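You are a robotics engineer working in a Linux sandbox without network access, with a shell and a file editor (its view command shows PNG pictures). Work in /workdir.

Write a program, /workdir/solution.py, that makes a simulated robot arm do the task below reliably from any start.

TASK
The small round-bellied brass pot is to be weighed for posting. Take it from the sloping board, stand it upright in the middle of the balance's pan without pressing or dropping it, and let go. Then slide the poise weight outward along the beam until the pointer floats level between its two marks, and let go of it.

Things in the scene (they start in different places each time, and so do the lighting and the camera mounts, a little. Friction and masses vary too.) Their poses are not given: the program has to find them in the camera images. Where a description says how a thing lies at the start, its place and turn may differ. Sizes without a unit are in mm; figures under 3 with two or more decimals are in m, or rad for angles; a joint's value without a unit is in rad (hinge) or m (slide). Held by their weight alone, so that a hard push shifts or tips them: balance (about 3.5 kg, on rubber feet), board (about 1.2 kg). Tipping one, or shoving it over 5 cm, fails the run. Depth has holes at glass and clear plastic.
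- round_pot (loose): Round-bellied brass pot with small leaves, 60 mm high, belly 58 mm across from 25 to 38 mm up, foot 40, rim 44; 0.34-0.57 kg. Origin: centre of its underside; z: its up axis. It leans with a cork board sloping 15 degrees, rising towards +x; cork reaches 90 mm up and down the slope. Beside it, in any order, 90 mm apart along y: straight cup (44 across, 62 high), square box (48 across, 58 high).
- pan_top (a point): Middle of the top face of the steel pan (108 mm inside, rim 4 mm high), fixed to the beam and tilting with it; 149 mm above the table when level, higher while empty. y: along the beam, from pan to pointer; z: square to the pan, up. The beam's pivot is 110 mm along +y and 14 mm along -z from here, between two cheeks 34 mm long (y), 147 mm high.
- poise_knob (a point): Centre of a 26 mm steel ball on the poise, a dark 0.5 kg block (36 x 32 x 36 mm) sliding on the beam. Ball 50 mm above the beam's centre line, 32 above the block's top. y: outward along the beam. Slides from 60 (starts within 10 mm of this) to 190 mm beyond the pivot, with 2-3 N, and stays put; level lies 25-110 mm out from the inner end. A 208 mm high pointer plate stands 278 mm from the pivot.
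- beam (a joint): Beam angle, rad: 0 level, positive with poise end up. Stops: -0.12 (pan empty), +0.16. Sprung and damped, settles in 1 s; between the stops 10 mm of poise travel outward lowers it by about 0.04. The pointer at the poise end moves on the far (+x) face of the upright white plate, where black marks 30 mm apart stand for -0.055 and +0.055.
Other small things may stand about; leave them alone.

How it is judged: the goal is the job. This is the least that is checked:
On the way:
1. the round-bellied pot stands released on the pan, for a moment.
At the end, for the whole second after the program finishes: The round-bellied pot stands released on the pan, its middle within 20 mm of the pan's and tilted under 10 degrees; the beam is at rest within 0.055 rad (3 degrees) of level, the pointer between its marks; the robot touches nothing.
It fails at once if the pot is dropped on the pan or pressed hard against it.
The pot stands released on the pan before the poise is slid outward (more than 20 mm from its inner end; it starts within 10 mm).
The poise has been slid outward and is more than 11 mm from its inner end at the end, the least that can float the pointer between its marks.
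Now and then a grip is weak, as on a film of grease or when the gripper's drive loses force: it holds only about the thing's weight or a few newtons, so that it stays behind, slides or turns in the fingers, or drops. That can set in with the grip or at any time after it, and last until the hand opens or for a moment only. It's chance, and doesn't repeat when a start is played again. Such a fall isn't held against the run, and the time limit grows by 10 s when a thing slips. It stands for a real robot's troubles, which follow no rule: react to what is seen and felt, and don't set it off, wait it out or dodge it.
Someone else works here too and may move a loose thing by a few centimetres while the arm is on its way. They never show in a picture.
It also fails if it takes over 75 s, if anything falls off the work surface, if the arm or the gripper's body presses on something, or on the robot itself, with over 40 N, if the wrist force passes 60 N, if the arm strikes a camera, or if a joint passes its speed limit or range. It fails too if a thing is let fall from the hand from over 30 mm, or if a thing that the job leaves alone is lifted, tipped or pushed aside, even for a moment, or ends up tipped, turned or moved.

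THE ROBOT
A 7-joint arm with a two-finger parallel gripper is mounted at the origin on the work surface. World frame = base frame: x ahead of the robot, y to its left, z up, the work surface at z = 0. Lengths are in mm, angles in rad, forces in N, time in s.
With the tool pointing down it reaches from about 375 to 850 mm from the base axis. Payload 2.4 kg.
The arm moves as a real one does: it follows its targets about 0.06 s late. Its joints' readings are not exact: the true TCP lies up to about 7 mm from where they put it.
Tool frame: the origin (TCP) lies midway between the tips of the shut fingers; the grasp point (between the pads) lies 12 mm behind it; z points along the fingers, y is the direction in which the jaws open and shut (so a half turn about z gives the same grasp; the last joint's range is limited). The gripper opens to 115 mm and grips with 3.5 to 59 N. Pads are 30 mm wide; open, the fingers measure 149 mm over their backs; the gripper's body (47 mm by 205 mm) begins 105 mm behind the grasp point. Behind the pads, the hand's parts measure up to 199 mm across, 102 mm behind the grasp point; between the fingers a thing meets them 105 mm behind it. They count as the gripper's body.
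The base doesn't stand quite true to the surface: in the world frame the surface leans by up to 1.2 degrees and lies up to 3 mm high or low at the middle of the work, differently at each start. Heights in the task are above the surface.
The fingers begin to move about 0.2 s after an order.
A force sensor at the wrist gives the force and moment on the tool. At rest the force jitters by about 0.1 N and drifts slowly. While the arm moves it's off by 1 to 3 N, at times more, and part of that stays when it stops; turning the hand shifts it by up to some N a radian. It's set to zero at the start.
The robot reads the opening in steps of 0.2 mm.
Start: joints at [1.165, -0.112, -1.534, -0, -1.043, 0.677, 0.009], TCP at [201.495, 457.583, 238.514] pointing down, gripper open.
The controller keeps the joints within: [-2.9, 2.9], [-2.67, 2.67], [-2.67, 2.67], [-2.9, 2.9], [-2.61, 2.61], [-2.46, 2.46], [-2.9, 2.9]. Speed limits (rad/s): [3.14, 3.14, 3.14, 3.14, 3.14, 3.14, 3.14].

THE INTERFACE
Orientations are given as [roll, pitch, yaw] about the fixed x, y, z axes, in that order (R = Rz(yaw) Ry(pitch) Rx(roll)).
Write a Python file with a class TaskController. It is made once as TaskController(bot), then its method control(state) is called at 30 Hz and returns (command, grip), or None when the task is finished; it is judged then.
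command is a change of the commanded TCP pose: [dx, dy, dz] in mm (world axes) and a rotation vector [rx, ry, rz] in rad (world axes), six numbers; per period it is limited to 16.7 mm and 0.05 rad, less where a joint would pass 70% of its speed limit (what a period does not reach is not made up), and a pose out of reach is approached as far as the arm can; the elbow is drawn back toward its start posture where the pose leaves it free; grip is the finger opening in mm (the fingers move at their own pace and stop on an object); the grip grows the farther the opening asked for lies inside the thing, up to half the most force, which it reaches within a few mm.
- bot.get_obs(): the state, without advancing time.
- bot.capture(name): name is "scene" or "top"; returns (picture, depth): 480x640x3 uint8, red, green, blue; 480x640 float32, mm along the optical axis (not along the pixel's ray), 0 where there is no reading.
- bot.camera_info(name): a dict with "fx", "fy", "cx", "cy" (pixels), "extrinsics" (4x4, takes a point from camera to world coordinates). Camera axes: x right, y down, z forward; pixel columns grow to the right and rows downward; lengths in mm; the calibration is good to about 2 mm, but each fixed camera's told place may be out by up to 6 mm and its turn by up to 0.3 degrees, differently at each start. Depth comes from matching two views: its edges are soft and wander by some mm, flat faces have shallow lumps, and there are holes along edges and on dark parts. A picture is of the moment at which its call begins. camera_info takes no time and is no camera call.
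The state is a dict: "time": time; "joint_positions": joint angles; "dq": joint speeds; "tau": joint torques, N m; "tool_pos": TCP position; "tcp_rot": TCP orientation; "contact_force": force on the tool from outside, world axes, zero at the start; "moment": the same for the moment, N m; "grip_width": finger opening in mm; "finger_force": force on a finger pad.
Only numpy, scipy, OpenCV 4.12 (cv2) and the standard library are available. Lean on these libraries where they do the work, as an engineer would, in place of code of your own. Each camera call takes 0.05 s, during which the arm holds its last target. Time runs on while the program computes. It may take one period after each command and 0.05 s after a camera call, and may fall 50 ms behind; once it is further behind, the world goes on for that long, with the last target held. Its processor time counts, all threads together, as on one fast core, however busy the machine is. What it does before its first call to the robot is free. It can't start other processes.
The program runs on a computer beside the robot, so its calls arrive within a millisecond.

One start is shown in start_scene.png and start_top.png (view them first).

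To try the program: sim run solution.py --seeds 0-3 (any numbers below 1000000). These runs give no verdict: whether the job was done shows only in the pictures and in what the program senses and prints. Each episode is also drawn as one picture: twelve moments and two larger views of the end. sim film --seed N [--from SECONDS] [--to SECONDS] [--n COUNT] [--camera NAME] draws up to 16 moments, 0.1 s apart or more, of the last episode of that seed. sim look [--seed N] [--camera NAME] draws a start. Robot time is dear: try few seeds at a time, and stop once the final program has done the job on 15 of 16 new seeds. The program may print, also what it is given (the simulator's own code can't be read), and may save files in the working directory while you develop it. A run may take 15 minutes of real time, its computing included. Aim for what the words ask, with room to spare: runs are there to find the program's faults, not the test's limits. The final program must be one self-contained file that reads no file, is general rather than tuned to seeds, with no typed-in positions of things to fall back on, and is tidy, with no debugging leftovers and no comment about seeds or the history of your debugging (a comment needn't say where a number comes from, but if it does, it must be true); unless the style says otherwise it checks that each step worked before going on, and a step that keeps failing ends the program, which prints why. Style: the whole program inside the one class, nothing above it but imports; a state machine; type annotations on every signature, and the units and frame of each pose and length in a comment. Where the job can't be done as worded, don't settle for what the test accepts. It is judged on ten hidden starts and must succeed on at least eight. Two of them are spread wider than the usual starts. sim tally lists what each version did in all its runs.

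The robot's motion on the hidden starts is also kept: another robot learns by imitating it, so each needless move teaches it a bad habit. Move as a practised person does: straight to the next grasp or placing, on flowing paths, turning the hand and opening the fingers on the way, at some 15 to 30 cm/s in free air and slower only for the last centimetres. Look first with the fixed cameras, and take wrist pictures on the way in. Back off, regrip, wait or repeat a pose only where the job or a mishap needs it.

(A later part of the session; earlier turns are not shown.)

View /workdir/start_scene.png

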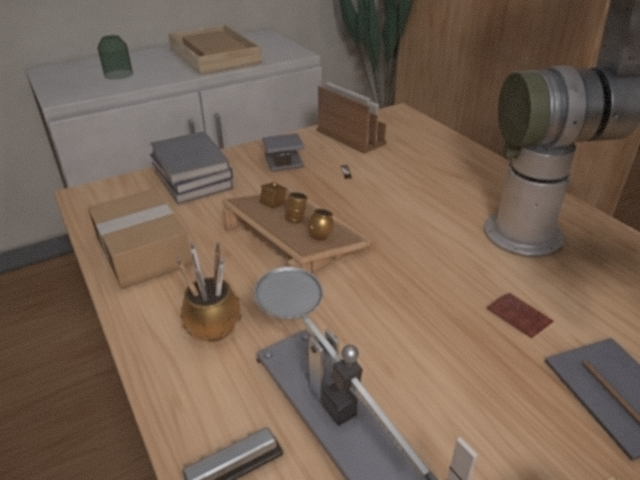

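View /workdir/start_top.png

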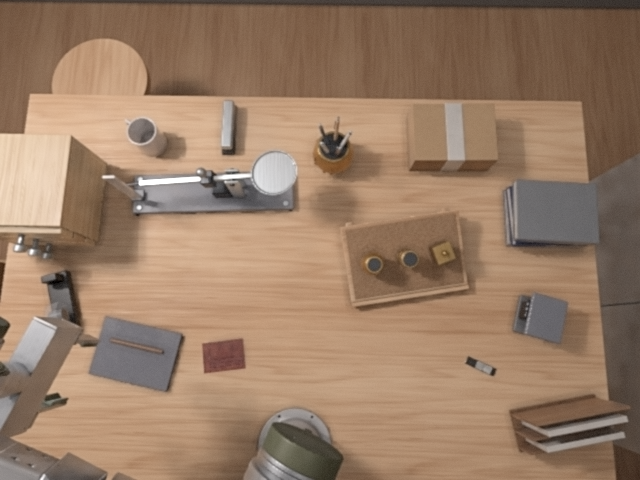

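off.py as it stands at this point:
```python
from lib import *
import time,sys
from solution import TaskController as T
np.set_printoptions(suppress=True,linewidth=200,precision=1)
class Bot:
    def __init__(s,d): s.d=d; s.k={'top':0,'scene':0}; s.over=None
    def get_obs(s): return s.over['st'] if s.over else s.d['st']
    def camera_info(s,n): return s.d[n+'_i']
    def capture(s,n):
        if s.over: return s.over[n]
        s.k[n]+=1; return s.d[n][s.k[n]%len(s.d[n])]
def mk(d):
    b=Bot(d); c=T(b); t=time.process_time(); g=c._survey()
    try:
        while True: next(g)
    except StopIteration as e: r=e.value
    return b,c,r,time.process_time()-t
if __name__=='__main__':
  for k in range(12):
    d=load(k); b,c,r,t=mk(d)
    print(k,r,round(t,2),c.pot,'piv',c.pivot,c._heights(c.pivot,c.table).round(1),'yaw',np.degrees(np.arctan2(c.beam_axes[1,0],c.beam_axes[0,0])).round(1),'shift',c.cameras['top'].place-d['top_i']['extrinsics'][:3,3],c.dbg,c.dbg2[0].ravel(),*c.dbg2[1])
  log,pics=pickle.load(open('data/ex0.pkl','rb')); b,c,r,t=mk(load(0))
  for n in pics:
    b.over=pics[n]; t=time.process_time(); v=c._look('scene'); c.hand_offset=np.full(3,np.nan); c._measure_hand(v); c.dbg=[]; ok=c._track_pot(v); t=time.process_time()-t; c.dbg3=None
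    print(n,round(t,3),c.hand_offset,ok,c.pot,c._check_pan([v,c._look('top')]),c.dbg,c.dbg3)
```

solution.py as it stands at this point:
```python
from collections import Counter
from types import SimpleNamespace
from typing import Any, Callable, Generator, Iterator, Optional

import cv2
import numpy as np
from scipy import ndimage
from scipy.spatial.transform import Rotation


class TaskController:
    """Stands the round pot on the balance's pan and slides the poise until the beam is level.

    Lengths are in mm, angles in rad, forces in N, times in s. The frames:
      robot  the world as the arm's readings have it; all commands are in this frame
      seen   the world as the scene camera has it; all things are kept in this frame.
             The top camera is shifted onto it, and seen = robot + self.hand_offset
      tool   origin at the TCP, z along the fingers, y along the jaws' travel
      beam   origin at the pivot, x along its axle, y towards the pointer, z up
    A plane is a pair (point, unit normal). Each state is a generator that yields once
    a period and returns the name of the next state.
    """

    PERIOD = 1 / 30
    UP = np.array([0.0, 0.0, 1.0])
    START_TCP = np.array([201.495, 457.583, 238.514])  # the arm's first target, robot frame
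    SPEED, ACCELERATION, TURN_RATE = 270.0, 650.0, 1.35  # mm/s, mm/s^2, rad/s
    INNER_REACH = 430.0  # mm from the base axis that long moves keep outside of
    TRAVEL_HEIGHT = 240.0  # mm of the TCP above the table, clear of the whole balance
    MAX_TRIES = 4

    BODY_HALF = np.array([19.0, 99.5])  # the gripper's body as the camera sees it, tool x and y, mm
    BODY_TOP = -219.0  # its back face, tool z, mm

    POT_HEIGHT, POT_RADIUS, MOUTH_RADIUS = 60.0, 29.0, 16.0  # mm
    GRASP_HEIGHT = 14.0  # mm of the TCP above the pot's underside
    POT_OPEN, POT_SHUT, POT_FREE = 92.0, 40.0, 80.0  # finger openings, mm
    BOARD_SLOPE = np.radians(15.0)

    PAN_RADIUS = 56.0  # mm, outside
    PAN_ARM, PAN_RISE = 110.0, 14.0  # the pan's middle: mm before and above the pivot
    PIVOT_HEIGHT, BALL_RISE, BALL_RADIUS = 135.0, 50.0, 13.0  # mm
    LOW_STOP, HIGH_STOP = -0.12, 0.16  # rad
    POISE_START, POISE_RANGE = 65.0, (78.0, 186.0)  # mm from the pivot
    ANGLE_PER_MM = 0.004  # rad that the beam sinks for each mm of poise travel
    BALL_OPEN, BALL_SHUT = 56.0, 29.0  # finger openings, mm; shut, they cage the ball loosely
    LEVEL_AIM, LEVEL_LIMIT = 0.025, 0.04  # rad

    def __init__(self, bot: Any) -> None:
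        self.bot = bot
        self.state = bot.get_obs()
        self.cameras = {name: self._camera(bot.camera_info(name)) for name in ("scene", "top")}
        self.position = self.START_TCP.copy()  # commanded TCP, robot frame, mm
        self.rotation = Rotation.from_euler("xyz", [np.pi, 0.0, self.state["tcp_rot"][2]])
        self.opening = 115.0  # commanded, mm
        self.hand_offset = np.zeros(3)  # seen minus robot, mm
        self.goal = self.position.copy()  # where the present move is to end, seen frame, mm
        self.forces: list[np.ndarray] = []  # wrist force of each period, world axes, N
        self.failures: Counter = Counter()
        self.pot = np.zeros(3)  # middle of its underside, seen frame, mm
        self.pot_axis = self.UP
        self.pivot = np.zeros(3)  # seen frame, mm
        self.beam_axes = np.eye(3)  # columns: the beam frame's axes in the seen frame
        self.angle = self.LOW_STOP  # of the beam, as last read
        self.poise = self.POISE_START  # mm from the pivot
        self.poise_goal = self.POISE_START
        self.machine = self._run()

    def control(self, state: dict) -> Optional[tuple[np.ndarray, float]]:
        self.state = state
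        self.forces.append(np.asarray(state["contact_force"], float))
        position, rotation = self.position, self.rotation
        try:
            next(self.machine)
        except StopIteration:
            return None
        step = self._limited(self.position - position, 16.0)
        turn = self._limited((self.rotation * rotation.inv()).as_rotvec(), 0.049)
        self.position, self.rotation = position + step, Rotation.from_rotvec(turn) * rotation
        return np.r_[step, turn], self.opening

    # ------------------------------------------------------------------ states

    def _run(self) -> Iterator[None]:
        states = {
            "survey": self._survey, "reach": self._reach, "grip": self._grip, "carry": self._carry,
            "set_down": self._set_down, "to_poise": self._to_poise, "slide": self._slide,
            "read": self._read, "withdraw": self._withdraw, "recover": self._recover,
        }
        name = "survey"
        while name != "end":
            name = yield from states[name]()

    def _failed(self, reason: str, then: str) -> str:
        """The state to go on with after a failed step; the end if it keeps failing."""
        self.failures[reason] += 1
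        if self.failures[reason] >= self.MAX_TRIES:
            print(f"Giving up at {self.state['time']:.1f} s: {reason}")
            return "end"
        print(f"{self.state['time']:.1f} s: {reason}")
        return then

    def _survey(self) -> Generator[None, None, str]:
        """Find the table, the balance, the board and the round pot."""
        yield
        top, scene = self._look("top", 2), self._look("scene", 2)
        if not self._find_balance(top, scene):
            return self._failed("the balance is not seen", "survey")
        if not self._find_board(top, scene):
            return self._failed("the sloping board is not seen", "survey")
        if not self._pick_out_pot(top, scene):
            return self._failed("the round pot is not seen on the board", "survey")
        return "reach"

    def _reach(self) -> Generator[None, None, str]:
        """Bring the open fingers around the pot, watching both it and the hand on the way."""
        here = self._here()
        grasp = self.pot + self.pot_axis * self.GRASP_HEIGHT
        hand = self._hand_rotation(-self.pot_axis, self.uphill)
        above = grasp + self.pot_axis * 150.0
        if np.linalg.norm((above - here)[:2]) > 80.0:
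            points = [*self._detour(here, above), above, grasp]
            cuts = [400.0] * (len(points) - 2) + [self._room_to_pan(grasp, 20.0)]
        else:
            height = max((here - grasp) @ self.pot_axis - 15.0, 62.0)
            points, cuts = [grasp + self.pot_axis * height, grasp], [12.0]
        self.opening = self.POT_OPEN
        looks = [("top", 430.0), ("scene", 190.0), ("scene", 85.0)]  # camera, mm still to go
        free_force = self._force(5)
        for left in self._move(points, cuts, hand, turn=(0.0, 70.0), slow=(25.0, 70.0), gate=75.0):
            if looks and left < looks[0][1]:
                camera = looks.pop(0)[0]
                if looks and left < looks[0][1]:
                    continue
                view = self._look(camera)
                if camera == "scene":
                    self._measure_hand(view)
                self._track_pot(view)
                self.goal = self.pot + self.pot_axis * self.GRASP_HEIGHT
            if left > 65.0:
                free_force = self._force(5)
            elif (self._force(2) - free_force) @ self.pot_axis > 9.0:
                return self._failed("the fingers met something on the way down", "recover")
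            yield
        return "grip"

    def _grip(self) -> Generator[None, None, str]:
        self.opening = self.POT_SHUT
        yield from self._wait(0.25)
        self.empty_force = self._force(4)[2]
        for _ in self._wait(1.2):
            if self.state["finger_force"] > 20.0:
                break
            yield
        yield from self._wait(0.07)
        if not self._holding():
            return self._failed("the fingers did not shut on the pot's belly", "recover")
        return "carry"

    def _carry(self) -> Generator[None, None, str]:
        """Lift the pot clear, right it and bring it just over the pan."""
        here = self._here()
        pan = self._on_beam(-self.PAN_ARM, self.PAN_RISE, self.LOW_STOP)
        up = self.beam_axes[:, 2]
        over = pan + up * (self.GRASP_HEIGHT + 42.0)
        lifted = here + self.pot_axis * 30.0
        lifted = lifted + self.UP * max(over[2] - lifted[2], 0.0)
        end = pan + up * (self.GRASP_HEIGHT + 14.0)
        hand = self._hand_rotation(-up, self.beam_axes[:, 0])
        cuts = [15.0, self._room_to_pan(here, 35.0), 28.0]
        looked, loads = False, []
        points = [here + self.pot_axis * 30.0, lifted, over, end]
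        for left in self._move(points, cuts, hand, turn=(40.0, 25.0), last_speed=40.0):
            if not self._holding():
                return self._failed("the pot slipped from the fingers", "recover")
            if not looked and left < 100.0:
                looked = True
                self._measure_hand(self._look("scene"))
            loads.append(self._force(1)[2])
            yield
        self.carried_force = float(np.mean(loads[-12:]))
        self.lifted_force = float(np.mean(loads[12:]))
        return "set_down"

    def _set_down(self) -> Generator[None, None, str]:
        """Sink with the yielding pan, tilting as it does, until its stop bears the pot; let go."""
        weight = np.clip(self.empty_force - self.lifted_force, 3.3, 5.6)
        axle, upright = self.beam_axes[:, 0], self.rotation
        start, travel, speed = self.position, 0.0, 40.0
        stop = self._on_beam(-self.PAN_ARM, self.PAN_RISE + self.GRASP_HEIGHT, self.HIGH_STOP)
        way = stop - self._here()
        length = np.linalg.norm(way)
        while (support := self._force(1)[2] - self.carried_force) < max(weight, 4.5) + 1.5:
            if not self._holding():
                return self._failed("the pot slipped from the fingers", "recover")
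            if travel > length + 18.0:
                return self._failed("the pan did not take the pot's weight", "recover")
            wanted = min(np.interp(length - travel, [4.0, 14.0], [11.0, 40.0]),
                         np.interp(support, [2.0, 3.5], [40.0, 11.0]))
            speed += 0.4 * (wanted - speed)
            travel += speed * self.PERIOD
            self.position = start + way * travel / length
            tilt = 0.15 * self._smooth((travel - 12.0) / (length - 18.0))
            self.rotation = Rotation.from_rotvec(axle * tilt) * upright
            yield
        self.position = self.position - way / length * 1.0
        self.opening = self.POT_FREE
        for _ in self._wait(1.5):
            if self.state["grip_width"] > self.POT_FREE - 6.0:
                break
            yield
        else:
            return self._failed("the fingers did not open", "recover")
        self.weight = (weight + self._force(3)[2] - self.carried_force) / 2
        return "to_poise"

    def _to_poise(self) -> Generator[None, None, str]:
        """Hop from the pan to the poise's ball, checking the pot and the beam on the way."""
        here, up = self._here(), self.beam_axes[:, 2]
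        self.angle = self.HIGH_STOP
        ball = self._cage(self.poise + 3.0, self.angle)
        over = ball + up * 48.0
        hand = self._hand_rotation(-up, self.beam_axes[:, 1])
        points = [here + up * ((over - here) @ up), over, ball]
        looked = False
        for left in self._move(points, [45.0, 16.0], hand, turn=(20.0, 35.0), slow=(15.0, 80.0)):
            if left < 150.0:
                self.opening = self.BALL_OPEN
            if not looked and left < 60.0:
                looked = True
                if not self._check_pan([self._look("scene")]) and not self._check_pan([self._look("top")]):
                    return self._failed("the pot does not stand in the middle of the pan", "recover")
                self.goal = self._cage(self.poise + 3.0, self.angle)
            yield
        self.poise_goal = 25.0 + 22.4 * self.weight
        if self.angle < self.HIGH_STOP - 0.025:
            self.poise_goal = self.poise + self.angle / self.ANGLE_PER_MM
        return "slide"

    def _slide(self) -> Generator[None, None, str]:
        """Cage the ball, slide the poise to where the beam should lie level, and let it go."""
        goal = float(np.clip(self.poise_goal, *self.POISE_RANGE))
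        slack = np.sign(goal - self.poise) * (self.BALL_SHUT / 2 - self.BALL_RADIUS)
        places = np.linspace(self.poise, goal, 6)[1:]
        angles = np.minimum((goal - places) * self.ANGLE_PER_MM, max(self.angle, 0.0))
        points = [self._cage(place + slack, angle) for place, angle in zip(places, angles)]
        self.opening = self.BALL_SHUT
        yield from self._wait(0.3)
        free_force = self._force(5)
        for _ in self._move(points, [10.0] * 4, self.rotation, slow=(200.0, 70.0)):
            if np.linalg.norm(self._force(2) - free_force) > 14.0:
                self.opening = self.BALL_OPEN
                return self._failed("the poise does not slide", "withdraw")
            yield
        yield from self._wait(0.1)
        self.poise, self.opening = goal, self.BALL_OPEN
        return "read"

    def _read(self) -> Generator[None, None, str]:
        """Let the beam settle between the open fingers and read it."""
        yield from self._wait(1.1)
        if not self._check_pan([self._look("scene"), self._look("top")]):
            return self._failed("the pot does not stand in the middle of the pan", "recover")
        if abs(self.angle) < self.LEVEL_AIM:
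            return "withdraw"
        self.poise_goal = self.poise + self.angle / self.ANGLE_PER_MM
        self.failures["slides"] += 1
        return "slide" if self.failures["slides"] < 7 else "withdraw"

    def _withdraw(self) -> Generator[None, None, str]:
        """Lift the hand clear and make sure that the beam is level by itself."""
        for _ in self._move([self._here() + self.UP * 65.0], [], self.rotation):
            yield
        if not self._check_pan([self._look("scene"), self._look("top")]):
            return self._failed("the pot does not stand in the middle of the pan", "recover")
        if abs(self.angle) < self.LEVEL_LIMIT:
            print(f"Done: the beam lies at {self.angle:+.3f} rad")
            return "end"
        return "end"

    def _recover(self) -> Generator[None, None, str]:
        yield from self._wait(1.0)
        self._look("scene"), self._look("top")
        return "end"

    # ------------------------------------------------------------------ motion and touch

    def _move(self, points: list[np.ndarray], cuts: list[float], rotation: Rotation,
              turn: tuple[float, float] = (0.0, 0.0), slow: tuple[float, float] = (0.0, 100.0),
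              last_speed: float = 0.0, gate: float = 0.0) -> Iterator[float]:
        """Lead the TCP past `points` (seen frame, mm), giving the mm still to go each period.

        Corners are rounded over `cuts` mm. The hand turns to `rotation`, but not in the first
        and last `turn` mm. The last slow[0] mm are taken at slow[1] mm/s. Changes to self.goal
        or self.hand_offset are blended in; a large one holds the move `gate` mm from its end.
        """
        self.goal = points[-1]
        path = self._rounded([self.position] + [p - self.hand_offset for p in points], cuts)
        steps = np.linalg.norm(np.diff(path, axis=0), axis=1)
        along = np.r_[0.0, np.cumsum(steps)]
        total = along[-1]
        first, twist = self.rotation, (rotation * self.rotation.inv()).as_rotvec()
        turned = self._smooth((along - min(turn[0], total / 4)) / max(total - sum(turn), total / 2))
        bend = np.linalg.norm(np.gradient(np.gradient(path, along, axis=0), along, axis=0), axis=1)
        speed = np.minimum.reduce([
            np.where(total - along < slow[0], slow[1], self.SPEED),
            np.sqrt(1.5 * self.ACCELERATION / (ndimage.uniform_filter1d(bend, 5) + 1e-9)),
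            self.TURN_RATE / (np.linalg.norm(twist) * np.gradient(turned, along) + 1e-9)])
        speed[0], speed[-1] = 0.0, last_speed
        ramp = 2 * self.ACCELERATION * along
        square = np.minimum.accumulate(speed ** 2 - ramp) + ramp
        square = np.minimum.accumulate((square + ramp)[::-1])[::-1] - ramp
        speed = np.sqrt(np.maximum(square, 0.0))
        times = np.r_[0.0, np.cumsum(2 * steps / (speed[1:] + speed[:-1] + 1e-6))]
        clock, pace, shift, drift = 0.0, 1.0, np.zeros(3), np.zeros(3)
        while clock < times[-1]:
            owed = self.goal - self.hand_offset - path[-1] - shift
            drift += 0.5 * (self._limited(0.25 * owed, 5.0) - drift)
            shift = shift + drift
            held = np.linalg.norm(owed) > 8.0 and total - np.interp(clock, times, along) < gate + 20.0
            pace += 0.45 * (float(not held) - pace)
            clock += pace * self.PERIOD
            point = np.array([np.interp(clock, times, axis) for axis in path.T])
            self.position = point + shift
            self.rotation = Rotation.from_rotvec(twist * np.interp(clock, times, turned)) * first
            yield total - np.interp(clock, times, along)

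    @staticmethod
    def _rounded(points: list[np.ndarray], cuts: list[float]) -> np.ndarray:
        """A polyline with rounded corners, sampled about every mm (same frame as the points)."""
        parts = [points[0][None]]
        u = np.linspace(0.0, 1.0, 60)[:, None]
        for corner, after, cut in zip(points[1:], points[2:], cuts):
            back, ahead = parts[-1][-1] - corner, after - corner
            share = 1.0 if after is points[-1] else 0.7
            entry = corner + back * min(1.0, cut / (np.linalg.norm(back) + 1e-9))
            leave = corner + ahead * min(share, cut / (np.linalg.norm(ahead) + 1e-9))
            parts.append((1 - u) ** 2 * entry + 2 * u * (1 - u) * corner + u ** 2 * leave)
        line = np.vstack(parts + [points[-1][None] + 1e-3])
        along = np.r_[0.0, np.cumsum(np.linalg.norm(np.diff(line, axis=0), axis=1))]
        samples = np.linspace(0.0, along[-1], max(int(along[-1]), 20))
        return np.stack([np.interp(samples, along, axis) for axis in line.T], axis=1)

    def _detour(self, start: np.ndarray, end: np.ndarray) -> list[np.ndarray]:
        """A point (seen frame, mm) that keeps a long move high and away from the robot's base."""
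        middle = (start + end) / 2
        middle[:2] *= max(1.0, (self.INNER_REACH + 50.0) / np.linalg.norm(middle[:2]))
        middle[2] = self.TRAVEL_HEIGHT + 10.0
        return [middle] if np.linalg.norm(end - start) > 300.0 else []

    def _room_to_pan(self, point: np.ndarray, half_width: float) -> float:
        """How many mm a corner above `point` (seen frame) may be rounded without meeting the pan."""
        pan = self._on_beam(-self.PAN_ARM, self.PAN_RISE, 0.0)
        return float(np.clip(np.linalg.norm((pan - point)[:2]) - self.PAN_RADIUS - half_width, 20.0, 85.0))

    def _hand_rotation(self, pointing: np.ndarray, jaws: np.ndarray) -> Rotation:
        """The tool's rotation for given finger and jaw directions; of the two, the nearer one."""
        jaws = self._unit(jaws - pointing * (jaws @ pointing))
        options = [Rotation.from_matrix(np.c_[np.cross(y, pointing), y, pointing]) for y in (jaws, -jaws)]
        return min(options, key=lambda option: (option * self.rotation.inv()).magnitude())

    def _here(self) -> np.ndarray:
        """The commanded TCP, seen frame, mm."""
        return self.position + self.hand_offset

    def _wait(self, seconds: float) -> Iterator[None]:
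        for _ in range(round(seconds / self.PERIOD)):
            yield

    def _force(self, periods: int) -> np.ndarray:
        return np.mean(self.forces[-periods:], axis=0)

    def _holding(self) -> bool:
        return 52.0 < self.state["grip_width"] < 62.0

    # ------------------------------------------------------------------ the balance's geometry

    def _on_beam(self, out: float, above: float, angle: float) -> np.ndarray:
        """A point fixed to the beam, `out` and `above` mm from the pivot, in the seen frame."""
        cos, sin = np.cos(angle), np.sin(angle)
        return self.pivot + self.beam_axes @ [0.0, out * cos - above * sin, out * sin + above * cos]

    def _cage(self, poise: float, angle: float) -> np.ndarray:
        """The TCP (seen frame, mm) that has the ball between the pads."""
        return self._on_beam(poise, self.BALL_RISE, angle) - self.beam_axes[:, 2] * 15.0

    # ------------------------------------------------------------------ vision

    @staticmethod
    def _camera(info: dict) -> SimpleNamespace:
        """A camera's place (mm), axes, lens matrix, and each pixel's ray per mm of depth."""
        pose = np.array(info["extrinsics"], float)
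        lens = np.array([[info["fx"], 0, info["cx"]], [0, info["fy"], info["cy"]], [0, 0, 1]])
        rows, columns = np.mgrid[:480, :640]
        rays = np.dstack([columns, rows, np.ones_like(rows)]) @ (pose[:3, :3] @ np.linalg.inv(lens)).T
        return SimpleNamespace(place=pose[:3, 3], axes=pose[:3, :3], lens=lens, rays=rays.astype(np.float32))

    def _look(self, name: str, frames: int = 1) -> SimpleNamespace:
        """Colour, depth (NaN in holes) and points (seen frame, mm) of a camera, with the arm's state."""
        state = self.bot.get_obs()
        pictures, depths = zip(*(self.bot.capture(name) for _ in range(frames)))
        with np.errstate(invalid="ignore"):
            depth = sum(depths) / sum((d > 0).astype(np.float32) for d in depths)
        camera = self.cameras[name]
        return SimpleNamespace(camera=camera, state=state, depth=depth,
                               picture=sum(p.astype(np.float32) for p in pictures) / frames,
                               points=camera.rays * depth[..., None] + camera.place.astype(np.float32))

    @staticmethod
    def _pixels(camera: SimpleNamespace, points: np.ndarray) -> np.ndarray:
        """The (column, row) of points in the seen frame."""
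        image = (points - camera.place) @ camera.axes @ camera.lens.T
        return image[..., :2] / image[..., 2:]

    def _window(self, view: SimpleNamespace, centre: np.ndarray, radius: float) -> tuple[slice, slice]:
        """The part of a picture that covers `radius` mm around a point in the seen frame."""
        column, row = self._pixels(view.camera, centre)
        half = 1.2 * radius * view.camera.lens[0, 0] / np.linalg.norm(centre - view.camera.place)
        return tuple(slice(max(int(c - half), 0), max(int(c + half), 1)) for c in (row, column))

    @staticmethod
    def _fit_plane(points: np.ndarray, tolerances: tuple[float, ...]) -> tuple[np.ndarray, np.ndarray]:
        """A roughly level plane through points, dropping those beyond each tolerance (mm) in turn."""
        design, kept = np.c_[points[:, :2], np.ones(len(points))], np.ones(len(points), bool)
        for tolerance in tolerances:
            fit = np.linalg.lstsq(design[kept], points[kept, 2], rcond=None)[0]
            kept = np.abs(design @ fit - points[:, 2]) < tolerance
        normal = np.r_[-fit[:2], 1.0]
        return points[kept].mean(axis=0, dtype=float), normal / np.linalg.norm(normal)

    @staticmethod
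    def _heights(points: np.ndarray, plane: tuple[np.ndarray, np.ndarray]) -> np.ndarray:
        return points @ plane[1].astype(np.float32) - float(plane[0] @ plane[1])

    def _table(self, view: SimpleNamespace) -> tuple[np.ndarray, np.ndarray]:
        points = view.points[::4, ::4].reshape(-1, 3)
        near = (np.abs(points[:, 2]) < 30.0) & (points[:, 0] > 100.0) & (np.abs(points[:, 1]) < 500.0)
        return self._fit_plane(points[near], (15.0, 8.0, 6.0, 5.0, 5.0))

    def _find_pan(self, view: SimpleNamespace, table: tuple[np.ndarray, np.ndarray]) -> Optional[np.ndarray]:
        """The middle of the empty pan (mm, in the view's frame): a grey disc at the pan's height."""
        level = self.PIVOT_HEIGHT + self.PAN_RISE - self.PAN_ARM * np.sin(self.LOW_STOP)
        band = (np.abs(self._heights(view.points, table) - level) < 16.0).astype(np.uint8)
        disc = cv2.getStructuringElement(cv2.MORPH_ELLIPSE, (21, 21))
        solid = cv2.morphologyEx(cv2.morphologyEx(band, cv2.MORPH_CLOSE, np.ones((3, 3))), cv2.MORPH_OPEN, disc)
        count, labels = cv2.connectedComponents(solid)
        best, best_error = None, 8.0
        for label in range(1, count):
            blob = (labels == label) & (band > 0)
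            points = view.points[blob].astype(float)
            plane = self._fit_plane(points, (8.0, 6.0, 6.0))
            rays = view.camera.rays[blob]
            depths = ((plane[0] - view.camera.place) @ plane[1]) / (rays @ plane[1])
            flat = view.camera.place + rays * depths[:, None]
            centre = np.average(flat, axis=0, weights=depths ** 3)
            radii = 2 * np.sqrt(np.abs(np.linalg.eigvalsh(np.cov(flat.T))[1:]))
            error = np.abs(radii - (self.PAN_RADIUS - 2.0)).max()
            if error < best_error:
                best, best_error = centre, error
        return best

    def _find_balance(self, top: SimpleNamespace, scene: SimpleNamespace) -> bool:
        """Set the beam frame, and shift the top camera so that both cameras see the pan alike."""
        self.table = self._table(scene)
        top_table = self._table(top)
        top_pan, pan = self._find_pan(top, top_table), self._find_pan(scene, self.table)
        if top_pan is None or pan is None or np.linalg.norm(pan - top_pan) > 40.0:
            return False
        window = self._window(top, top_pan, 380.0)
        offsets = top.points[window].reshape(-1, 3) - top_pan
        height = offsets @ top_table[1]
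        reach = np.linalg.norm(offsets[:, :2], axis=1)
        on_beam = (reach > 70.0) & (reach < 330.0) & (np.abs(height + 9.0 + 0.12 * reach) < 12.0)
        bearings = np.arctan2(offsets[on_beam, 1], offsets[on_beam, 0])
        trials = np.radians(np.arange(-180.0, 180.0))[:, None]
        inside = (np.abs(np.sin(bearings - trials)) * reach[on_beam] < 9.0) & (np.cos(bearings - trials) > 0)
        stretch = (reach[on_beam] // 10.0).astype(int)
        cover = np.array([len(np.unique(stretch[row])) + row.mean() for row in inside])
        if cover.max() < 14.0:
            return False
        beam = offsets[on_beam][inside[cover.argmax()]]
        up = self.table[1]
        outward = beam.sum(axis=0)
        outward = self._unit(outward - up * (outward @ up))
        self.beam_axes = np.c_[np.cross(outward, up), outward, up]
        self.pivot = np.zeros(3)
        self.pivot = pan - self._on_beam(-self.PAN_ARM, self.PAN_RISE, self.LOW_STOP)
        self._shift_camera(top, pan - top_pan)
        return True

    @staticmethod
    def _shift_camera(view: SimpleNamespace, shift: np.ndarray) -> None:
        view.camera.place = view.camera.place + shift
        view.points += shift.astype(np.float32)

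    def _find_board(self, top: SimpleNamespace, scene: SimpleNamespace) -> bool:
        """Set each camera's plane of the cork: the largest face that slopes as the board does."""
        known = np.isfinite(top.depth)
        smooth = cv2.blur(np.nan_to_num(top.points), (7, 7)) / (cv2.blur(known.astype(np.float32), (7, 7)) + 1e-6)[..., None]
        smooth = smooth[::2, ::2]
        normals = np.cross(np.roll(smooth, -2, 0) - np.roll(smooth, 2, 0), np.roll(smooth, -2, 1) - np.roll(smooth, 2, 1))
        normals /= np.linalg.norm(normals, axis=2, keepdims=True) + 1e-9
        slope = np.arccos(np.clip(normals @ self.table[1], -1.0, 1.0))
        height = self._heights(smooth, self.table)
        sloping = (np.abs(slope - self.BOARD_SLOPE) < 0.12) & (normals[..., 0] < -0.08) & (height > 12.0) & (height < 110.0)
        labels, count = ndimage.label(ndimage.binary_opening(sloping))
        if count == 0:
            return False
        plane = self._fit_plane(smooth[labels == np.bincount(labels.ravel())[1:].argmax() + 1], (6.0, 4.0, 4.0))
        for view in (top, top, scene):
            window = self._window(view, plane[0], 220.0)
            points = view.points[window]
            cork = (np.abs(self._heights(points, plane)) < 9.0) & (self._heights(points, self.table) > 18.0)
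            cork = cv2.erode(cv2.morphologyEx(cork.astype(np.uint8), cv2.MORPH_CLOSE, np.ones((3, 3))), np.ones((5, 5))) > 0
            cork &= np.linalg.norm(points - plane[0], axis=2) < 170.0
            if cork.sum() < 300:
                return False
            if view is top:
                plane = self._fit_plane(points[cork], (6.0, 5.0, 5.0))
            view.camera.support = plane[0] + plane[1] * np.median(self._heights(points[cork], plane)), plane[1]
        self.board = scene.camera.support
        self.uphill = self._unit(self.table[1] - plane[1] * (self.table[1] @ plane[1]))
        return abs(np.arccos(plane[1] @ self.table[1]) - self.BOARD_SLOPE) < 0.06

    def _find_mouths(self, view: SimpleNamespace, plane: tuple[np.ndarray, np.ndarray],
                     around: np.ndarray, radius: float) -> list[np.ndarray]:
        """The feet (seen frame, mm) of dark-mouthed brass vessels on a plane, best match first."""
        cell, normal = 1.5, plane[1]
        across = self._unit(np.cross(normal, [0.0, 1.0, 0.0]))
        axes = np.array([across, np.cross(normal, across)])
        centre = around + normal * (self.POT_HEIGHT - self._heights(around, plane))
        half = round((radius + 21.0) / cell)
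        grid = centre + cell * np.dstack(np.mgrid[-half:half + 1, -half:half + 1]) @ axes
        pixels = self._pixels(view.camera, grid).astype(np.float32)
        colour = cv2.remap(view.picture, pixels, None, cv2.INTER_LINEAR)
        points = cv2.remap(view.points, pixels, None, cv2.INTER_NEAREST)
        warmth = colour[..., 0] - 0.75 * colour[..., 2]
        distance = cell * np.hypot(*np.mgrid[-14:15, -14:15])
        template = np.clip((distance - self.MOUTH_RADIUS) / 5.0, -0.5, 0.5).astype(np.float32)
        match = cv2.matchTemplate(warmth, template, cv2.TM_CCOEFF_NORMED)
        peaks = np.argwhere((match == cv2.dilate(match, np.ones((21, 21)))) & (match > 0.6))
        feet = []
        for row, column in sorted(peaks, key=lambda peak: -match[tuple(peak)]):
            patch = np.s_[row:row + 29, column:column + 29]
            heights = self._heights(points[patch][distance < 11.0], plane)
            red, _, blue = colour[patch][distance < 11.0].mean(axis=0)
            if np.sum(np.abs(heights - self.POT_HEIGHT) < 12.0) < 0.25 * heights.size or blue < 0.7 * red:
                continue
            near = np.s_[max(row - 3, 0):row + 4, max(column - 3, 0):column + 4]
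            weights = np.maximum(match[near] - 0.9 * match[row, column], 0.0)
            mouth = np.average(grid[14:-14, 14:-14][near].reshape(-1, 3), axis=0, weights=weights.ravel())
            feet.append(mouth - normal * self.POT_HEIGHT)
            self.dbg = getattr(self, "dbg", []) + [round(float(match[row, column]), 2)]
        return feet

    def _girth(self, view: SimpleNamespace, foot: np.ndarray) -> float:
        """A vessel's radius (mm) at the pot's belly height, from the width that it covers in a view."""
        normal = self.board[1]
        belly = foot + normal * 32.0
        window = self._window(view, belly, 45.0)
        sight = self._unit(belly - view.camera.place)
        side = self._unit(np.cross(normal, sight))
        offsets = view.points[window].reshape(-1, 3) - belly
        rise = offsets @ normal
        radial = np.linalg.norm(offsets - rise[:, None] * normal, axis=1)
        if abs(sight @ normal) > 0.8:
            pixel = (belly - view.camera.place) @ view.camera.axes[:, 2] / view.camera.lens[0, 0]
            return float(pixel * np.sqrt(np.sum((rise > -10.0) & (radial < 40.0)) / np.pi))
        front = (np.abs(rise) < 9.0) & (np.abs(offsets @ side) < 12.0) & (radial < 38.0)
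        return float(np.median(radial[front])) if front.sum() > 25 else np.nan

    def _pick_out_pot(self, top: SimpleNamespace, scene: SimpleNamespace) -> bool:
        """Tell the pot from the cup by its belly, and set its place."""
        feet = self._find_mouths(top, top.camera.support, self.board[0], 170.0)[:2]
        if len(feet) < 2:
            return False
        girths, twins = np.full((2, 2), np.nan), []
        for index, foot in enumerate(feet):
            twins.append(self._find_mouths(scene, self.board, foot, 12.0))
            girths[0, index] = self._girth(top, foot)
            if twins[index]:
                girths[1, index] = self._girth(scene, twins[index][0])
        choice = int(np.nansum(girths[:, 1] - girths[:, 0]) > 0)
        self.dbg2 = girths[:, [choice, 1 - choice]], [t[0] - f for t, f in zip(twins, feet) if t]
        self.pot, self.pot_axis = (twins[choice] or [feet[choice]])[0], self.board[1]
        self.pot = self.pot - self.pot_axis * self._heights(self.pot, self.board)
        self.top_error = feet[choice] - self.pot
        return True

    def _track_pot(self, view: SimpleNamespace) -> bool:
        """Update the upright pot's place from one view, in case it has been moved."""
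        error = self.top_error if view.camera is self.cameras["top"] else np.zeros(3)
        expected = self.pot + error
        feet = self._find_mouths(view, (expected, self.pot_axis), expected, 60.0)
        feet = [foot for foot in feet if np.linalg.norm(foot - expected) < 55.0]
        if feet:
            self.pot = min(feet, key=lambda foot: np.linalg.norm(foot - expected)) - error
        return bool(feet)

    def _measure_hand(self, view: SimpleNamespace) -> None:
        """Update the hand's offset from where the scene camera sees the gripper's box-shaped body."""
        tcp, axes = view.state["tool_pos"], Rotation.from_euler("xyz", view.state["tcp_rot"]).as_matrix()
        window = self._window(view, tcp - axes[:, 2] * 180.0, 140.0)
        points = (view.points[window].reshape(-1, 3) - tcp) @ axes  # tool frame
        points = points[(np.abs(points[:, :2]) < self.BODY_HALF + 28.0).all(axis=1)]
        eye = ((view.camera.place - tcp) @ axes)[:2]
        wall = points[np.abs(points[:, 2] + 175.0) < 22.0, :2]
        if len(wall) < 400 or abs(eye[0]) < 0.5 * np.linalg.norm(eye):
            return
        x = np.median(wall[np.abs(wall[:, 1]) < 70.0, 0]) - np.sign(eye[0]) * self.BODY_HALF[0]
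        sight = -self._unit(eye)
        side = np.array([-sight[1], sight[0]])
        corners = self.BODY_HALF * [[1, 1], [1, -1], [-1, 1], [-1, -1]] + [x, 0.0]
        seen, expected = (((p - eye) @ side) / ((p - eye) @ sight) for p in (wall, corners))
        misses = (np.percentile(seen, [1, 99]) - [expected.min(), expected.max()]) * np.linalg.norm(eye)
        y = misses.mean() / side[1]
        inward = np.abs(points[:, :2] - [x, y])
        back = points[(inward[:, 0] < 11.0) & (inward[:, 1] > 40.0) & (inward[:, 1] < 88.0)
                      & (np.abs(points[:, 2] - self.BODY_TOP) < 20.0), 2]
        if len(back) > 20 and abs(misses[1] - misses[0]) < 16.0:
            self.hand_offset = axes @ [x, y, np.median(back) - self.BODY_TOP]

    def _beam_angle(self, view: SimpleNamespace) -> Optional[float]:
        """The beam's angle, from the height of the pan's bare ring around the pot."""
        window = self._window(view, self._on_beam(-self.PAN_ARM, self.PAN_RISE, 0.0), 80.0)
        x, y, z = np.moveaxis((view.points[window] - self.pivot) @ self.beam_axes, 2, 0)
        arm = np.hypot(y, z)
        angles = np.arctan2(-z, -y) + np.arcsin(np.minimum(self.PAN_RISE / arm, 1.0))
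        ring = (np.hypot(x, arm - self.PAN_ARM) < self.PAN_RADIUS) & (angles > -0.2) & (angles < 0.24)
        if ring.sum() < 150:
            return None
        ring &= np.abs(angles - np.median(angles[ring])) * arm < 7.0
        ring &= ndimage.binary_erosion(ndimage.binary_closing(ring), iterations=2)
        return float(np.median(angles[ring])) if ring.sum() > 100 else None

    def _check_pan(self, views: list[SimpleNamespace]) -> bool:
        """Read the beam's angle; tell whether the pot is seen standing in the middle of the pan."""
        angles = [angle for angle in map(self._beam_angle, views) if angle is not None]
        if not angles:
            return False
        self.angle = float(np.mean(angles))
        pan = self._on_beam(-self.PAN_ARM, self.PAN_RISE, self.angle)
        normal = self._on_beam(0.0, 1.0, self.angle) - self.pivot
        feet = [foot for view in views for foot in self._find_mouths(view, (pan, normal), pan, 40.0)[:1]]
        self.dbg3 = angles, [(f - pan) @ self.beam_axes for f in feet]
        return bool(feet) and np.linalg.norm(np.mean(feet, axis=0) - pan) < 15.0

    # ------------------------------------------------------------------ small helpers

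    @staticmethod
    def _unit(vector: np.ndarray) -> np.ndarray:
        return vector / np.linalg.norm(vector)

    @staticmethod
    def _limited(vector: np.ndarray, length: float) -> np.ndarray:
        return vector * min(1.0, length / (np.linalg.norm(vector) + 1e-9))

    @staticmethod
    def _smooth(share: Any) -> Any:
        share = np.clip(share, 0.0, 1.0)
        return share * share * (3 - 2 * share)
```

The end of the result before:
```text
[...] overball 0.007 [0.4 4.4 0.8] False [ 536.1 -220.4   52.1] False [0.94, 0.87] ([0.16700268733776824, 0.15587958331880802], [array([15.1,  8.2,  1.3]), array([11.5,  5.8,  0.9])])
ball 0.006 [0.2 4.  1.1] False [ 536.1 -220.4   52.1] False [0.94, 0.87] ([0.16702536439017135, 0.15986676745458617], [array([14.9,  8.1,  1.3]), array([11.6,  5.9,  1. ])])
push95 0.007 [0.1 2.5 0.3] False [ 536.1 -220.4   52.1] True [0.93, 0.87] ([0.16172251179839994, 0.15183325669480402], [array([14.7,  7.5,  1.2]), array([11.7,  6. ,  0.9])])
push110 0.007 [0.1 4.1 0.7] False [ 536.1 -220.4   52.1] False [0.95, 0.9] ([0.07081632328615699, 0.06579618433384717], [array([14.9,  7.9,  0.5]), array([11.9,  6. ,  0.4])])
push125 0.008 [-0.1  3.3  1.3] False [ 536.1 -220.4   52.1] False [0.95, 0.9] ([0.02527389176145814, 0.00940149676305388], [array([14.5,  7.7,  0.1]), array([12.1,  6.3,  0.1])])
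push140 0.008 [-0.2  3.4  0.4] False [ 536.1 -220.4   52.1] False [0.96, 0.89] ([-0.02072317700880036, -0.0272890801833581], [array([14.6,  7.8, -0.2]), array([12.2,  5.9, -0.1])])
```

```bash
cd /workdir; cat > v.py <<'E'
from off import *
rows=[];r2=[]
def rect(c,v,cen,ax,hw,hh,cell):
    g=cen+cell*np.dstack(np.mgrid[-hh:hh+1,-hw:hw+1])@ax
    px=c._pixels(v.camera,g).astype(np.float32); return cv2.remap(v.picture,px,None,cv2.INTER_CUBIC).clip(0,255).astype(np.uint8)[...,::-1].copy(), cv2.remap(v.points,px,None,cv2.INTER_NEAREST)
for k in range(12):
    b,c,r,t=mk(load(k)); v=c._look('scene'); vt=c._look('top'); n=c.board[1]; ax=np.array([c.uphill,np.cross(n,c.uphill)])
    im,P=rect(c,v,c.pot+n*60,ax,75,75,.7); cv2.circle(im,(75,75),23,(0,255,0)); 
    pan=c._on_beam(-110,14,-.12); pn=c._on_beam(0,1,-.12)-c.pivot; ax2=np.array([c.beam_axes[:,0],np.cross(pn,c.beam_axes[:,0])])
    o=[im,cm(c._heights(P,c.board),20,80)]
    for w in (v,vt):
        i2,_=rect(c,w,pan+pn*2,ax2,75,75,1.); cv2.circle(i2,(75,75),61,(0,255,0)); o.append(i2)
    i3,_=rect(c,vt,c._on_beam(100,5,-.12),ax2,150,75,1.); i3[75,::4]=(0,0,255); o.append(i3)
    rows.append(np.hstack(o))
cv2.imwrite('a.png',np.hstack([np.vstack(rows[:6]),np.vstack(rows[6:])]))
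E
python3 v.py
```

View /workdir/a.png

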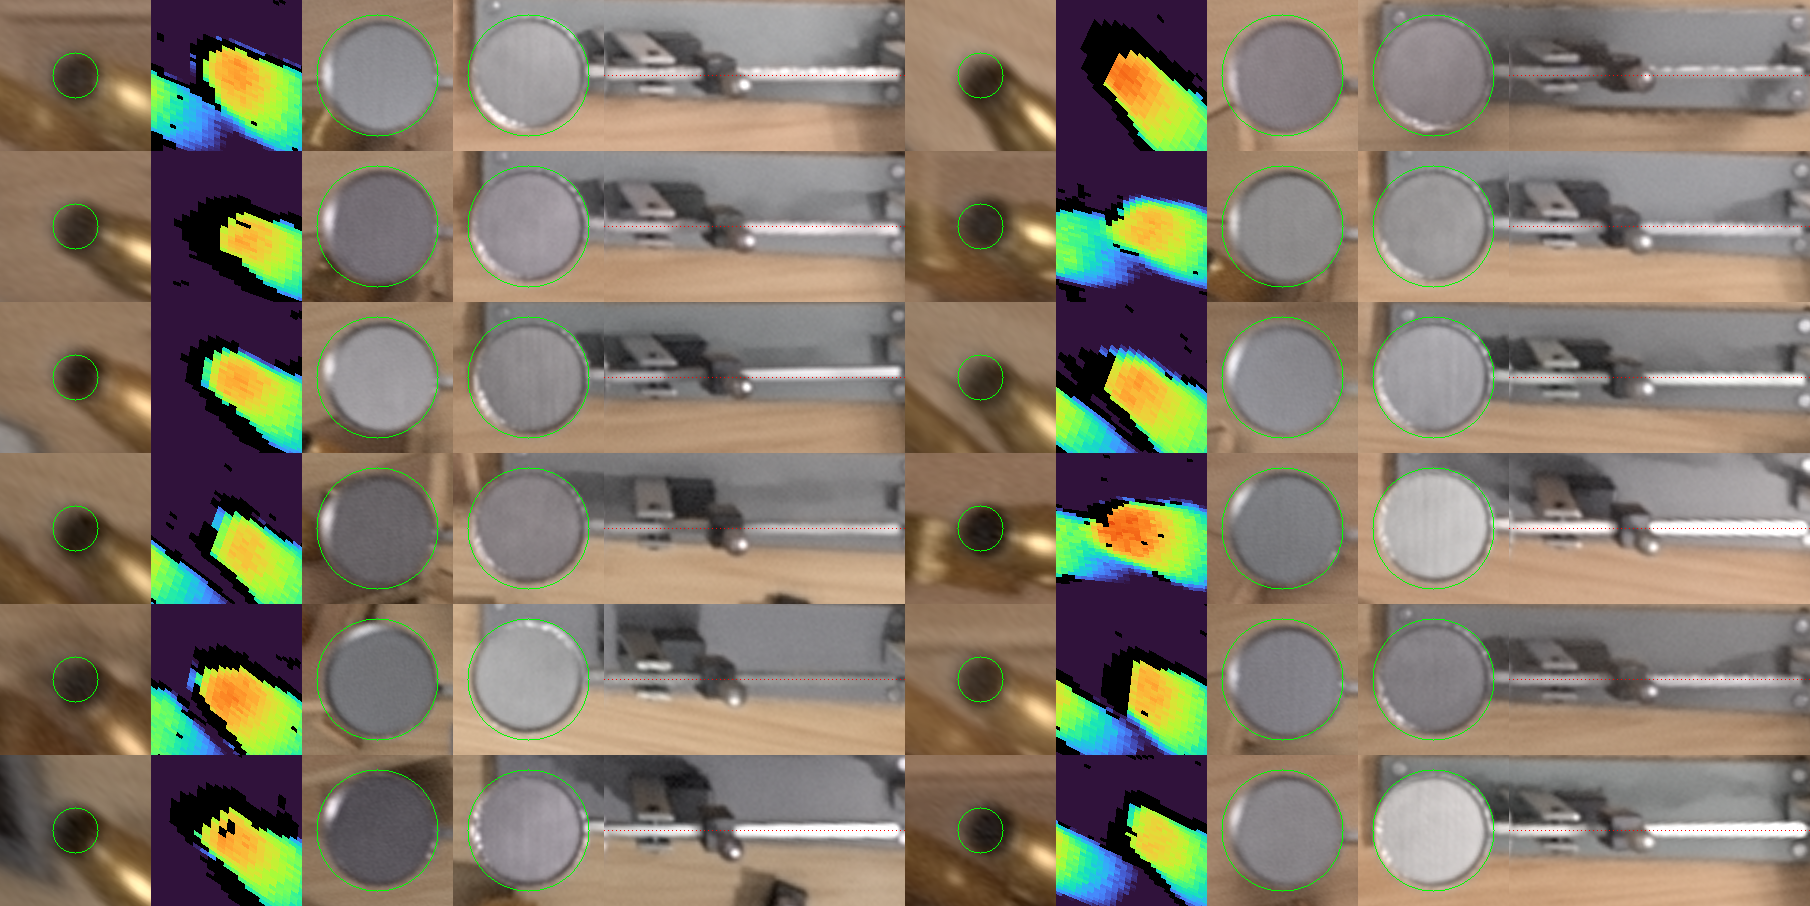

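```bash
cd /workdir; python3 - <<'E'
s=open('solution.py').read()
s=s.replace('''        colour = cv2.remap(view.picture, pixels, None, cv2.INTER_LINEAR)
''','''        red = cv2.remap(view.picture, pixels, None, cv2.INTER_LINEAR)[..., 0].copy()
''').replace('''        warmth = colour[..., 0] - 0.75 * colour[..., 2]
''','').replace("matchTemplate(warmth","matchTemplate(red")
s=s.replace('''            heights = self._heights(points[patch][distance < 11.0], plane)
            red, _, blue = colour[patch][distance < 11.0].mean(axis=0)
            if np.sum(np.abs(heights - self.POT_HEIGHT) < 12.0) < 0.25 * heights.size or blue < 0.7 * red:
                continue
''','''            heights = self._heights(points[patch][distance < 20.0], plane)
            contrast = red[patch][distance < 11.0].mean() / red[patch][distance > 18.0].mean()
            if np.mean(np.abs(heights - self.POT_HEIGHT + 3.0) < 15.0) < 0.12 or contrast > 0.8:
                continue
''').replace('[round(float(match[row, column]), 2)]','[f"{match[row, column]:.2f}/{contrast:.2f}/{np.mean(np.abs(heights - 57) < 15):.2f}"]').replace("PAN_RADIUS = 56.0","PAN_RADIUS = 58.0").replace("self.PAN_RADIUS - 2.0","self.PAN_RADIUS - 3.0")
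open('solution.py','w').write(s)
E
python3 off.py | sed "s/piv.*shift//; s/'//g"
```

```text
0 reach 0.09 [ 521.1 -217.5   48.1]  [-16.6  -7.7   1. ] [0.87/0.63/0.91, 0.86/0.57/1.00, 0.92/0.48/0.67, 0.93/0.51/0.91] [29.1 24.8 28.8 27.5] [ 1.7 -2.7 -2.4] [ 3.  -0.3 -2.1]
1 reach 0.07 [ 544.5 -338.6   54.5]  [ 0.1 -2.1 10.4] [0.84/0.61/0.93, 0.82/0.58/0.98, 0.90/0.54/0.93, 0.85/0.49/0.91] [29.3 24.2 29.7 27.4] [ 0.4 -0.1 -3.3] [ 4.1  3.1 -2.5]
2 reach 0.06 [ 565.  -331.2   38.5]  [-7.4  2.3 -8. ] [0.87/0.51/0.93, 0.75/0.68/1.00, 0.93/0.34/0.86, 0.91/0.37/0.74] [31.2 24.  26.5 25.9] [-4.  -0.3 -2.4] [-1.2  3.6 -1.5]
3 reach 0.07 [ 585.  -339.3   46.7]  [-3.4  2.8  0.6] [0.91/0.49/0.94, 0.86/0.57/0.92, 0.81/0.44/0.89, 0.87/0.41/0.93] [29.2 27.2 30.3 23.4] [ 0.7  3.1 -1.1] [4.5 5.3 0.1]
4 reach 0.07 [ 456.2 -154.    42. ]  [  0.6 -14.7  -2.2] [0.82/0.59/0.92, 0.81/0.60/0.99, 0.79/0.45/0.51, 0.87/0.47/0.93] [29.2 26.3 29.8 26.4] [ 0.6  1.3 -0.5] [3.7 3.3 0.3]
5 reach 0.07 [ 470.2 -347.7   45.8]  [ 3.9 -2.3  4. ] [0.86/0.39/1.00, 0.81/0.48/0.97, 0.85/0.41/0.87, 0.88/0.34/0.78] [30.5 25.2 30.6 25. ] [ 1.1 -1.5  1. ] [-0.4 -0.8  0.7]
6 reach 0.06 [ 549.  -327.9   52.4]  [ 3.  -0.6  3.6] [0.87/0.62/0.90, 0.84/0.67/0.93, 0.81/0.46/0.96, 0.85/0.47/0.90] [29.3 25.5 25.6 25.2] [ 6.4  7.5 -0.3] [ 4.5  2.6 -1.2]
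7 reach 0.07 [ 547.9 -246.5   47.8]  [-4.9 -1.4  2.5] [0.86/0.57/0.97, 0.85/0.52/1.00, 0.87/0.47/0.93, 0.90/0.48/0.93] [28.2 23.9 27.1 24.7] [-0.9  1.5 -1.3] [-0.1  3.9 -1.2]
8 reach 0.07 [ 567.8 -307.4   51.2]  [-0.2  0.4  2.8] [0.91/0.63/0.95, 0.79/0.65/0.98, 0.78/0.56/0.65, 0.86/0.52/0.86] [28.5 26.3 28.4 25.5] [1.7 2.4 1.5] [4.  6.5 2.3]
9 reach 0.08 [ 630.4 -263.4   39.7]  [-17.5  -7.3  -3.1] [0.92/0.50/0.99, 0.92/0.54/0.86, 0.88/0.35/0.99, 0.89/0.34/0.95] [29.5 24.2 28.3 21. ] [ 3.9  1.9 -1.4] [ 3.   2.4 -1.7]
10 reach 0.08 [ 520.7 -260.    45.2]  [-3.3  0.7 -1.2] [0.84/0.69/0.91, 0.75/0.72/1.00, 0.62/0.71/0.16, 0.90/0.53/0.64, 0.91/0.53/0.65] [30.1 25.3 31.  30. ] [ 0.3 -1.1 -0.6] [ 2.2 -0.1 -0.1]
11 reach 0.08 [ 605.4 -166.8   49.1]  [ 4.1 -6.5  7.2] [0.84/0.62/0.90, 0.83/0.58/1.00, 0.91/0.46/0.89, 0.92/0.40/0.66] [31.5 24.4 29.8 25. ] [-2.3  6.3 -0. ] [-0.6  5.7  0.4]
start 0.005 [nan nan nan] True [ 521.  -217.5   48. ] False [0.93/0.51/0.86] ([-0.12139016443339476, -0.12510023801058479], [])
h140 0.006 [ 0.6 -3.7 -0. ] True [ 521.2 -217.5   48.1] False [0.93/0.51/0.59] ([-0.11689883140276128, -0.12786121905924547], [])
h60 0.006 [-1.6 -1.6 -0.2] True [ 521.3 -217.3   48.1] False [0.93/0.50/0.89] ([-0.12096676456430722, -0.11846639433199027], [])
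h0 0.007 [ 1.2 -1.9 -0.5] True [ 522.  -217.7   48.3] False [0.87/0.54/0.86] ([-0.1205379479063832, -0.12459779230591903], [])
closed 0.006 [-0.6 -2.3 -0.6] True [ 534.1 -217.3   51.5] False [0.81/0.53/0.89] ([-0.121451247531455, -0.12508660580415965], [])
lift 0.007 [-3.  -3.4 -1.8] False [ 534.1 -217.3   51.5] False [] ([-0.12457717950384545, -0.12360812831790986], [])
overpan 0.007 [-3.3 -0.   0.1] False [ 534.1 -217.3   51.5] False [] ([-0.11932970684381433, -0.12792263906409782], [])
down 0.007 [-2.5 -0.1  0.1] False [ 534.1 -217.3   51.5] False [0.89/0.49/0.81] ([0.17303992187661188, 0.15752624856810318], [array([15.2,  9.1,  1.5])])
open 0.007 [-1.3  0.3 -0. ] False [ 534.1 -217.3   51.5] False [0.91/0.47/0.75] ([0.16836947221075332, 0.15498168869250512], [array([15.2,  9.2,  1.5])])
overball 0.007 [0.4 4.4 0.8] False [ 534.1 -217.3   51.5] False [0.92/0.45/0.79, 0.84/0.47/0.99] ([0.16698644762069514, 0.15587958331880802], [array([15.4,  9.2,  1.5]), array([11.1,  5.9,  1. ])])
ball 0.008 [0.2 4.  1.1] False [ 534.1 -217.3   51.5] False [0.91/0.44/0.75, 0.83/0.47/0.99] ([0.16702536439017135, 0.15990759610217786], [array([15.2,  9. ,  1.5]), array([11.1,  6. ,  1. ])])
push95 0.008 [0.1 2.5 0.3] False [ 534.1 -217.3   51.5] False [0.91/0.46/0.81, 0.86/0.47/1.00] ([0.1617192955552193, 0.15183325669480402], [array([14.9,  8.6,  1.4]), array([11.3,  5.9,  0.9])])
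push110 0.007 [0.1 4.1 0.7] False [ 534.1 -217.3   51.5] False [0.92/0.48/0.85, 0.88/0.44/0.99] ([0.07095020320429563, 0.06590045688969201], [array([15.1,  8.7,  0.6]), array([11.7,  5.8,  0.4])])
push125 0.008 [-0.1  3.3  1.3] False [ 534.1 -217.3   51.5] False [0.93/0.51/0.81, 0.87/0.45/1.00] ([0.025183673649447347, 0.009412125125368126], [array([14.7,  8.3,  0.1]), array([11.9,  6.2,  0.1])])
push140 0.008 [-0.2  3.4  0.4] False [ 534.1 -217.3   51.5] False [0.93/0.51/0.82, 0.87/0.45/1.00] ([-0.020424695689834696, -0.0272890801833581], [array([14.6,  8.3, -0.2]), array([12. ,  5.7, -0.1])])
```

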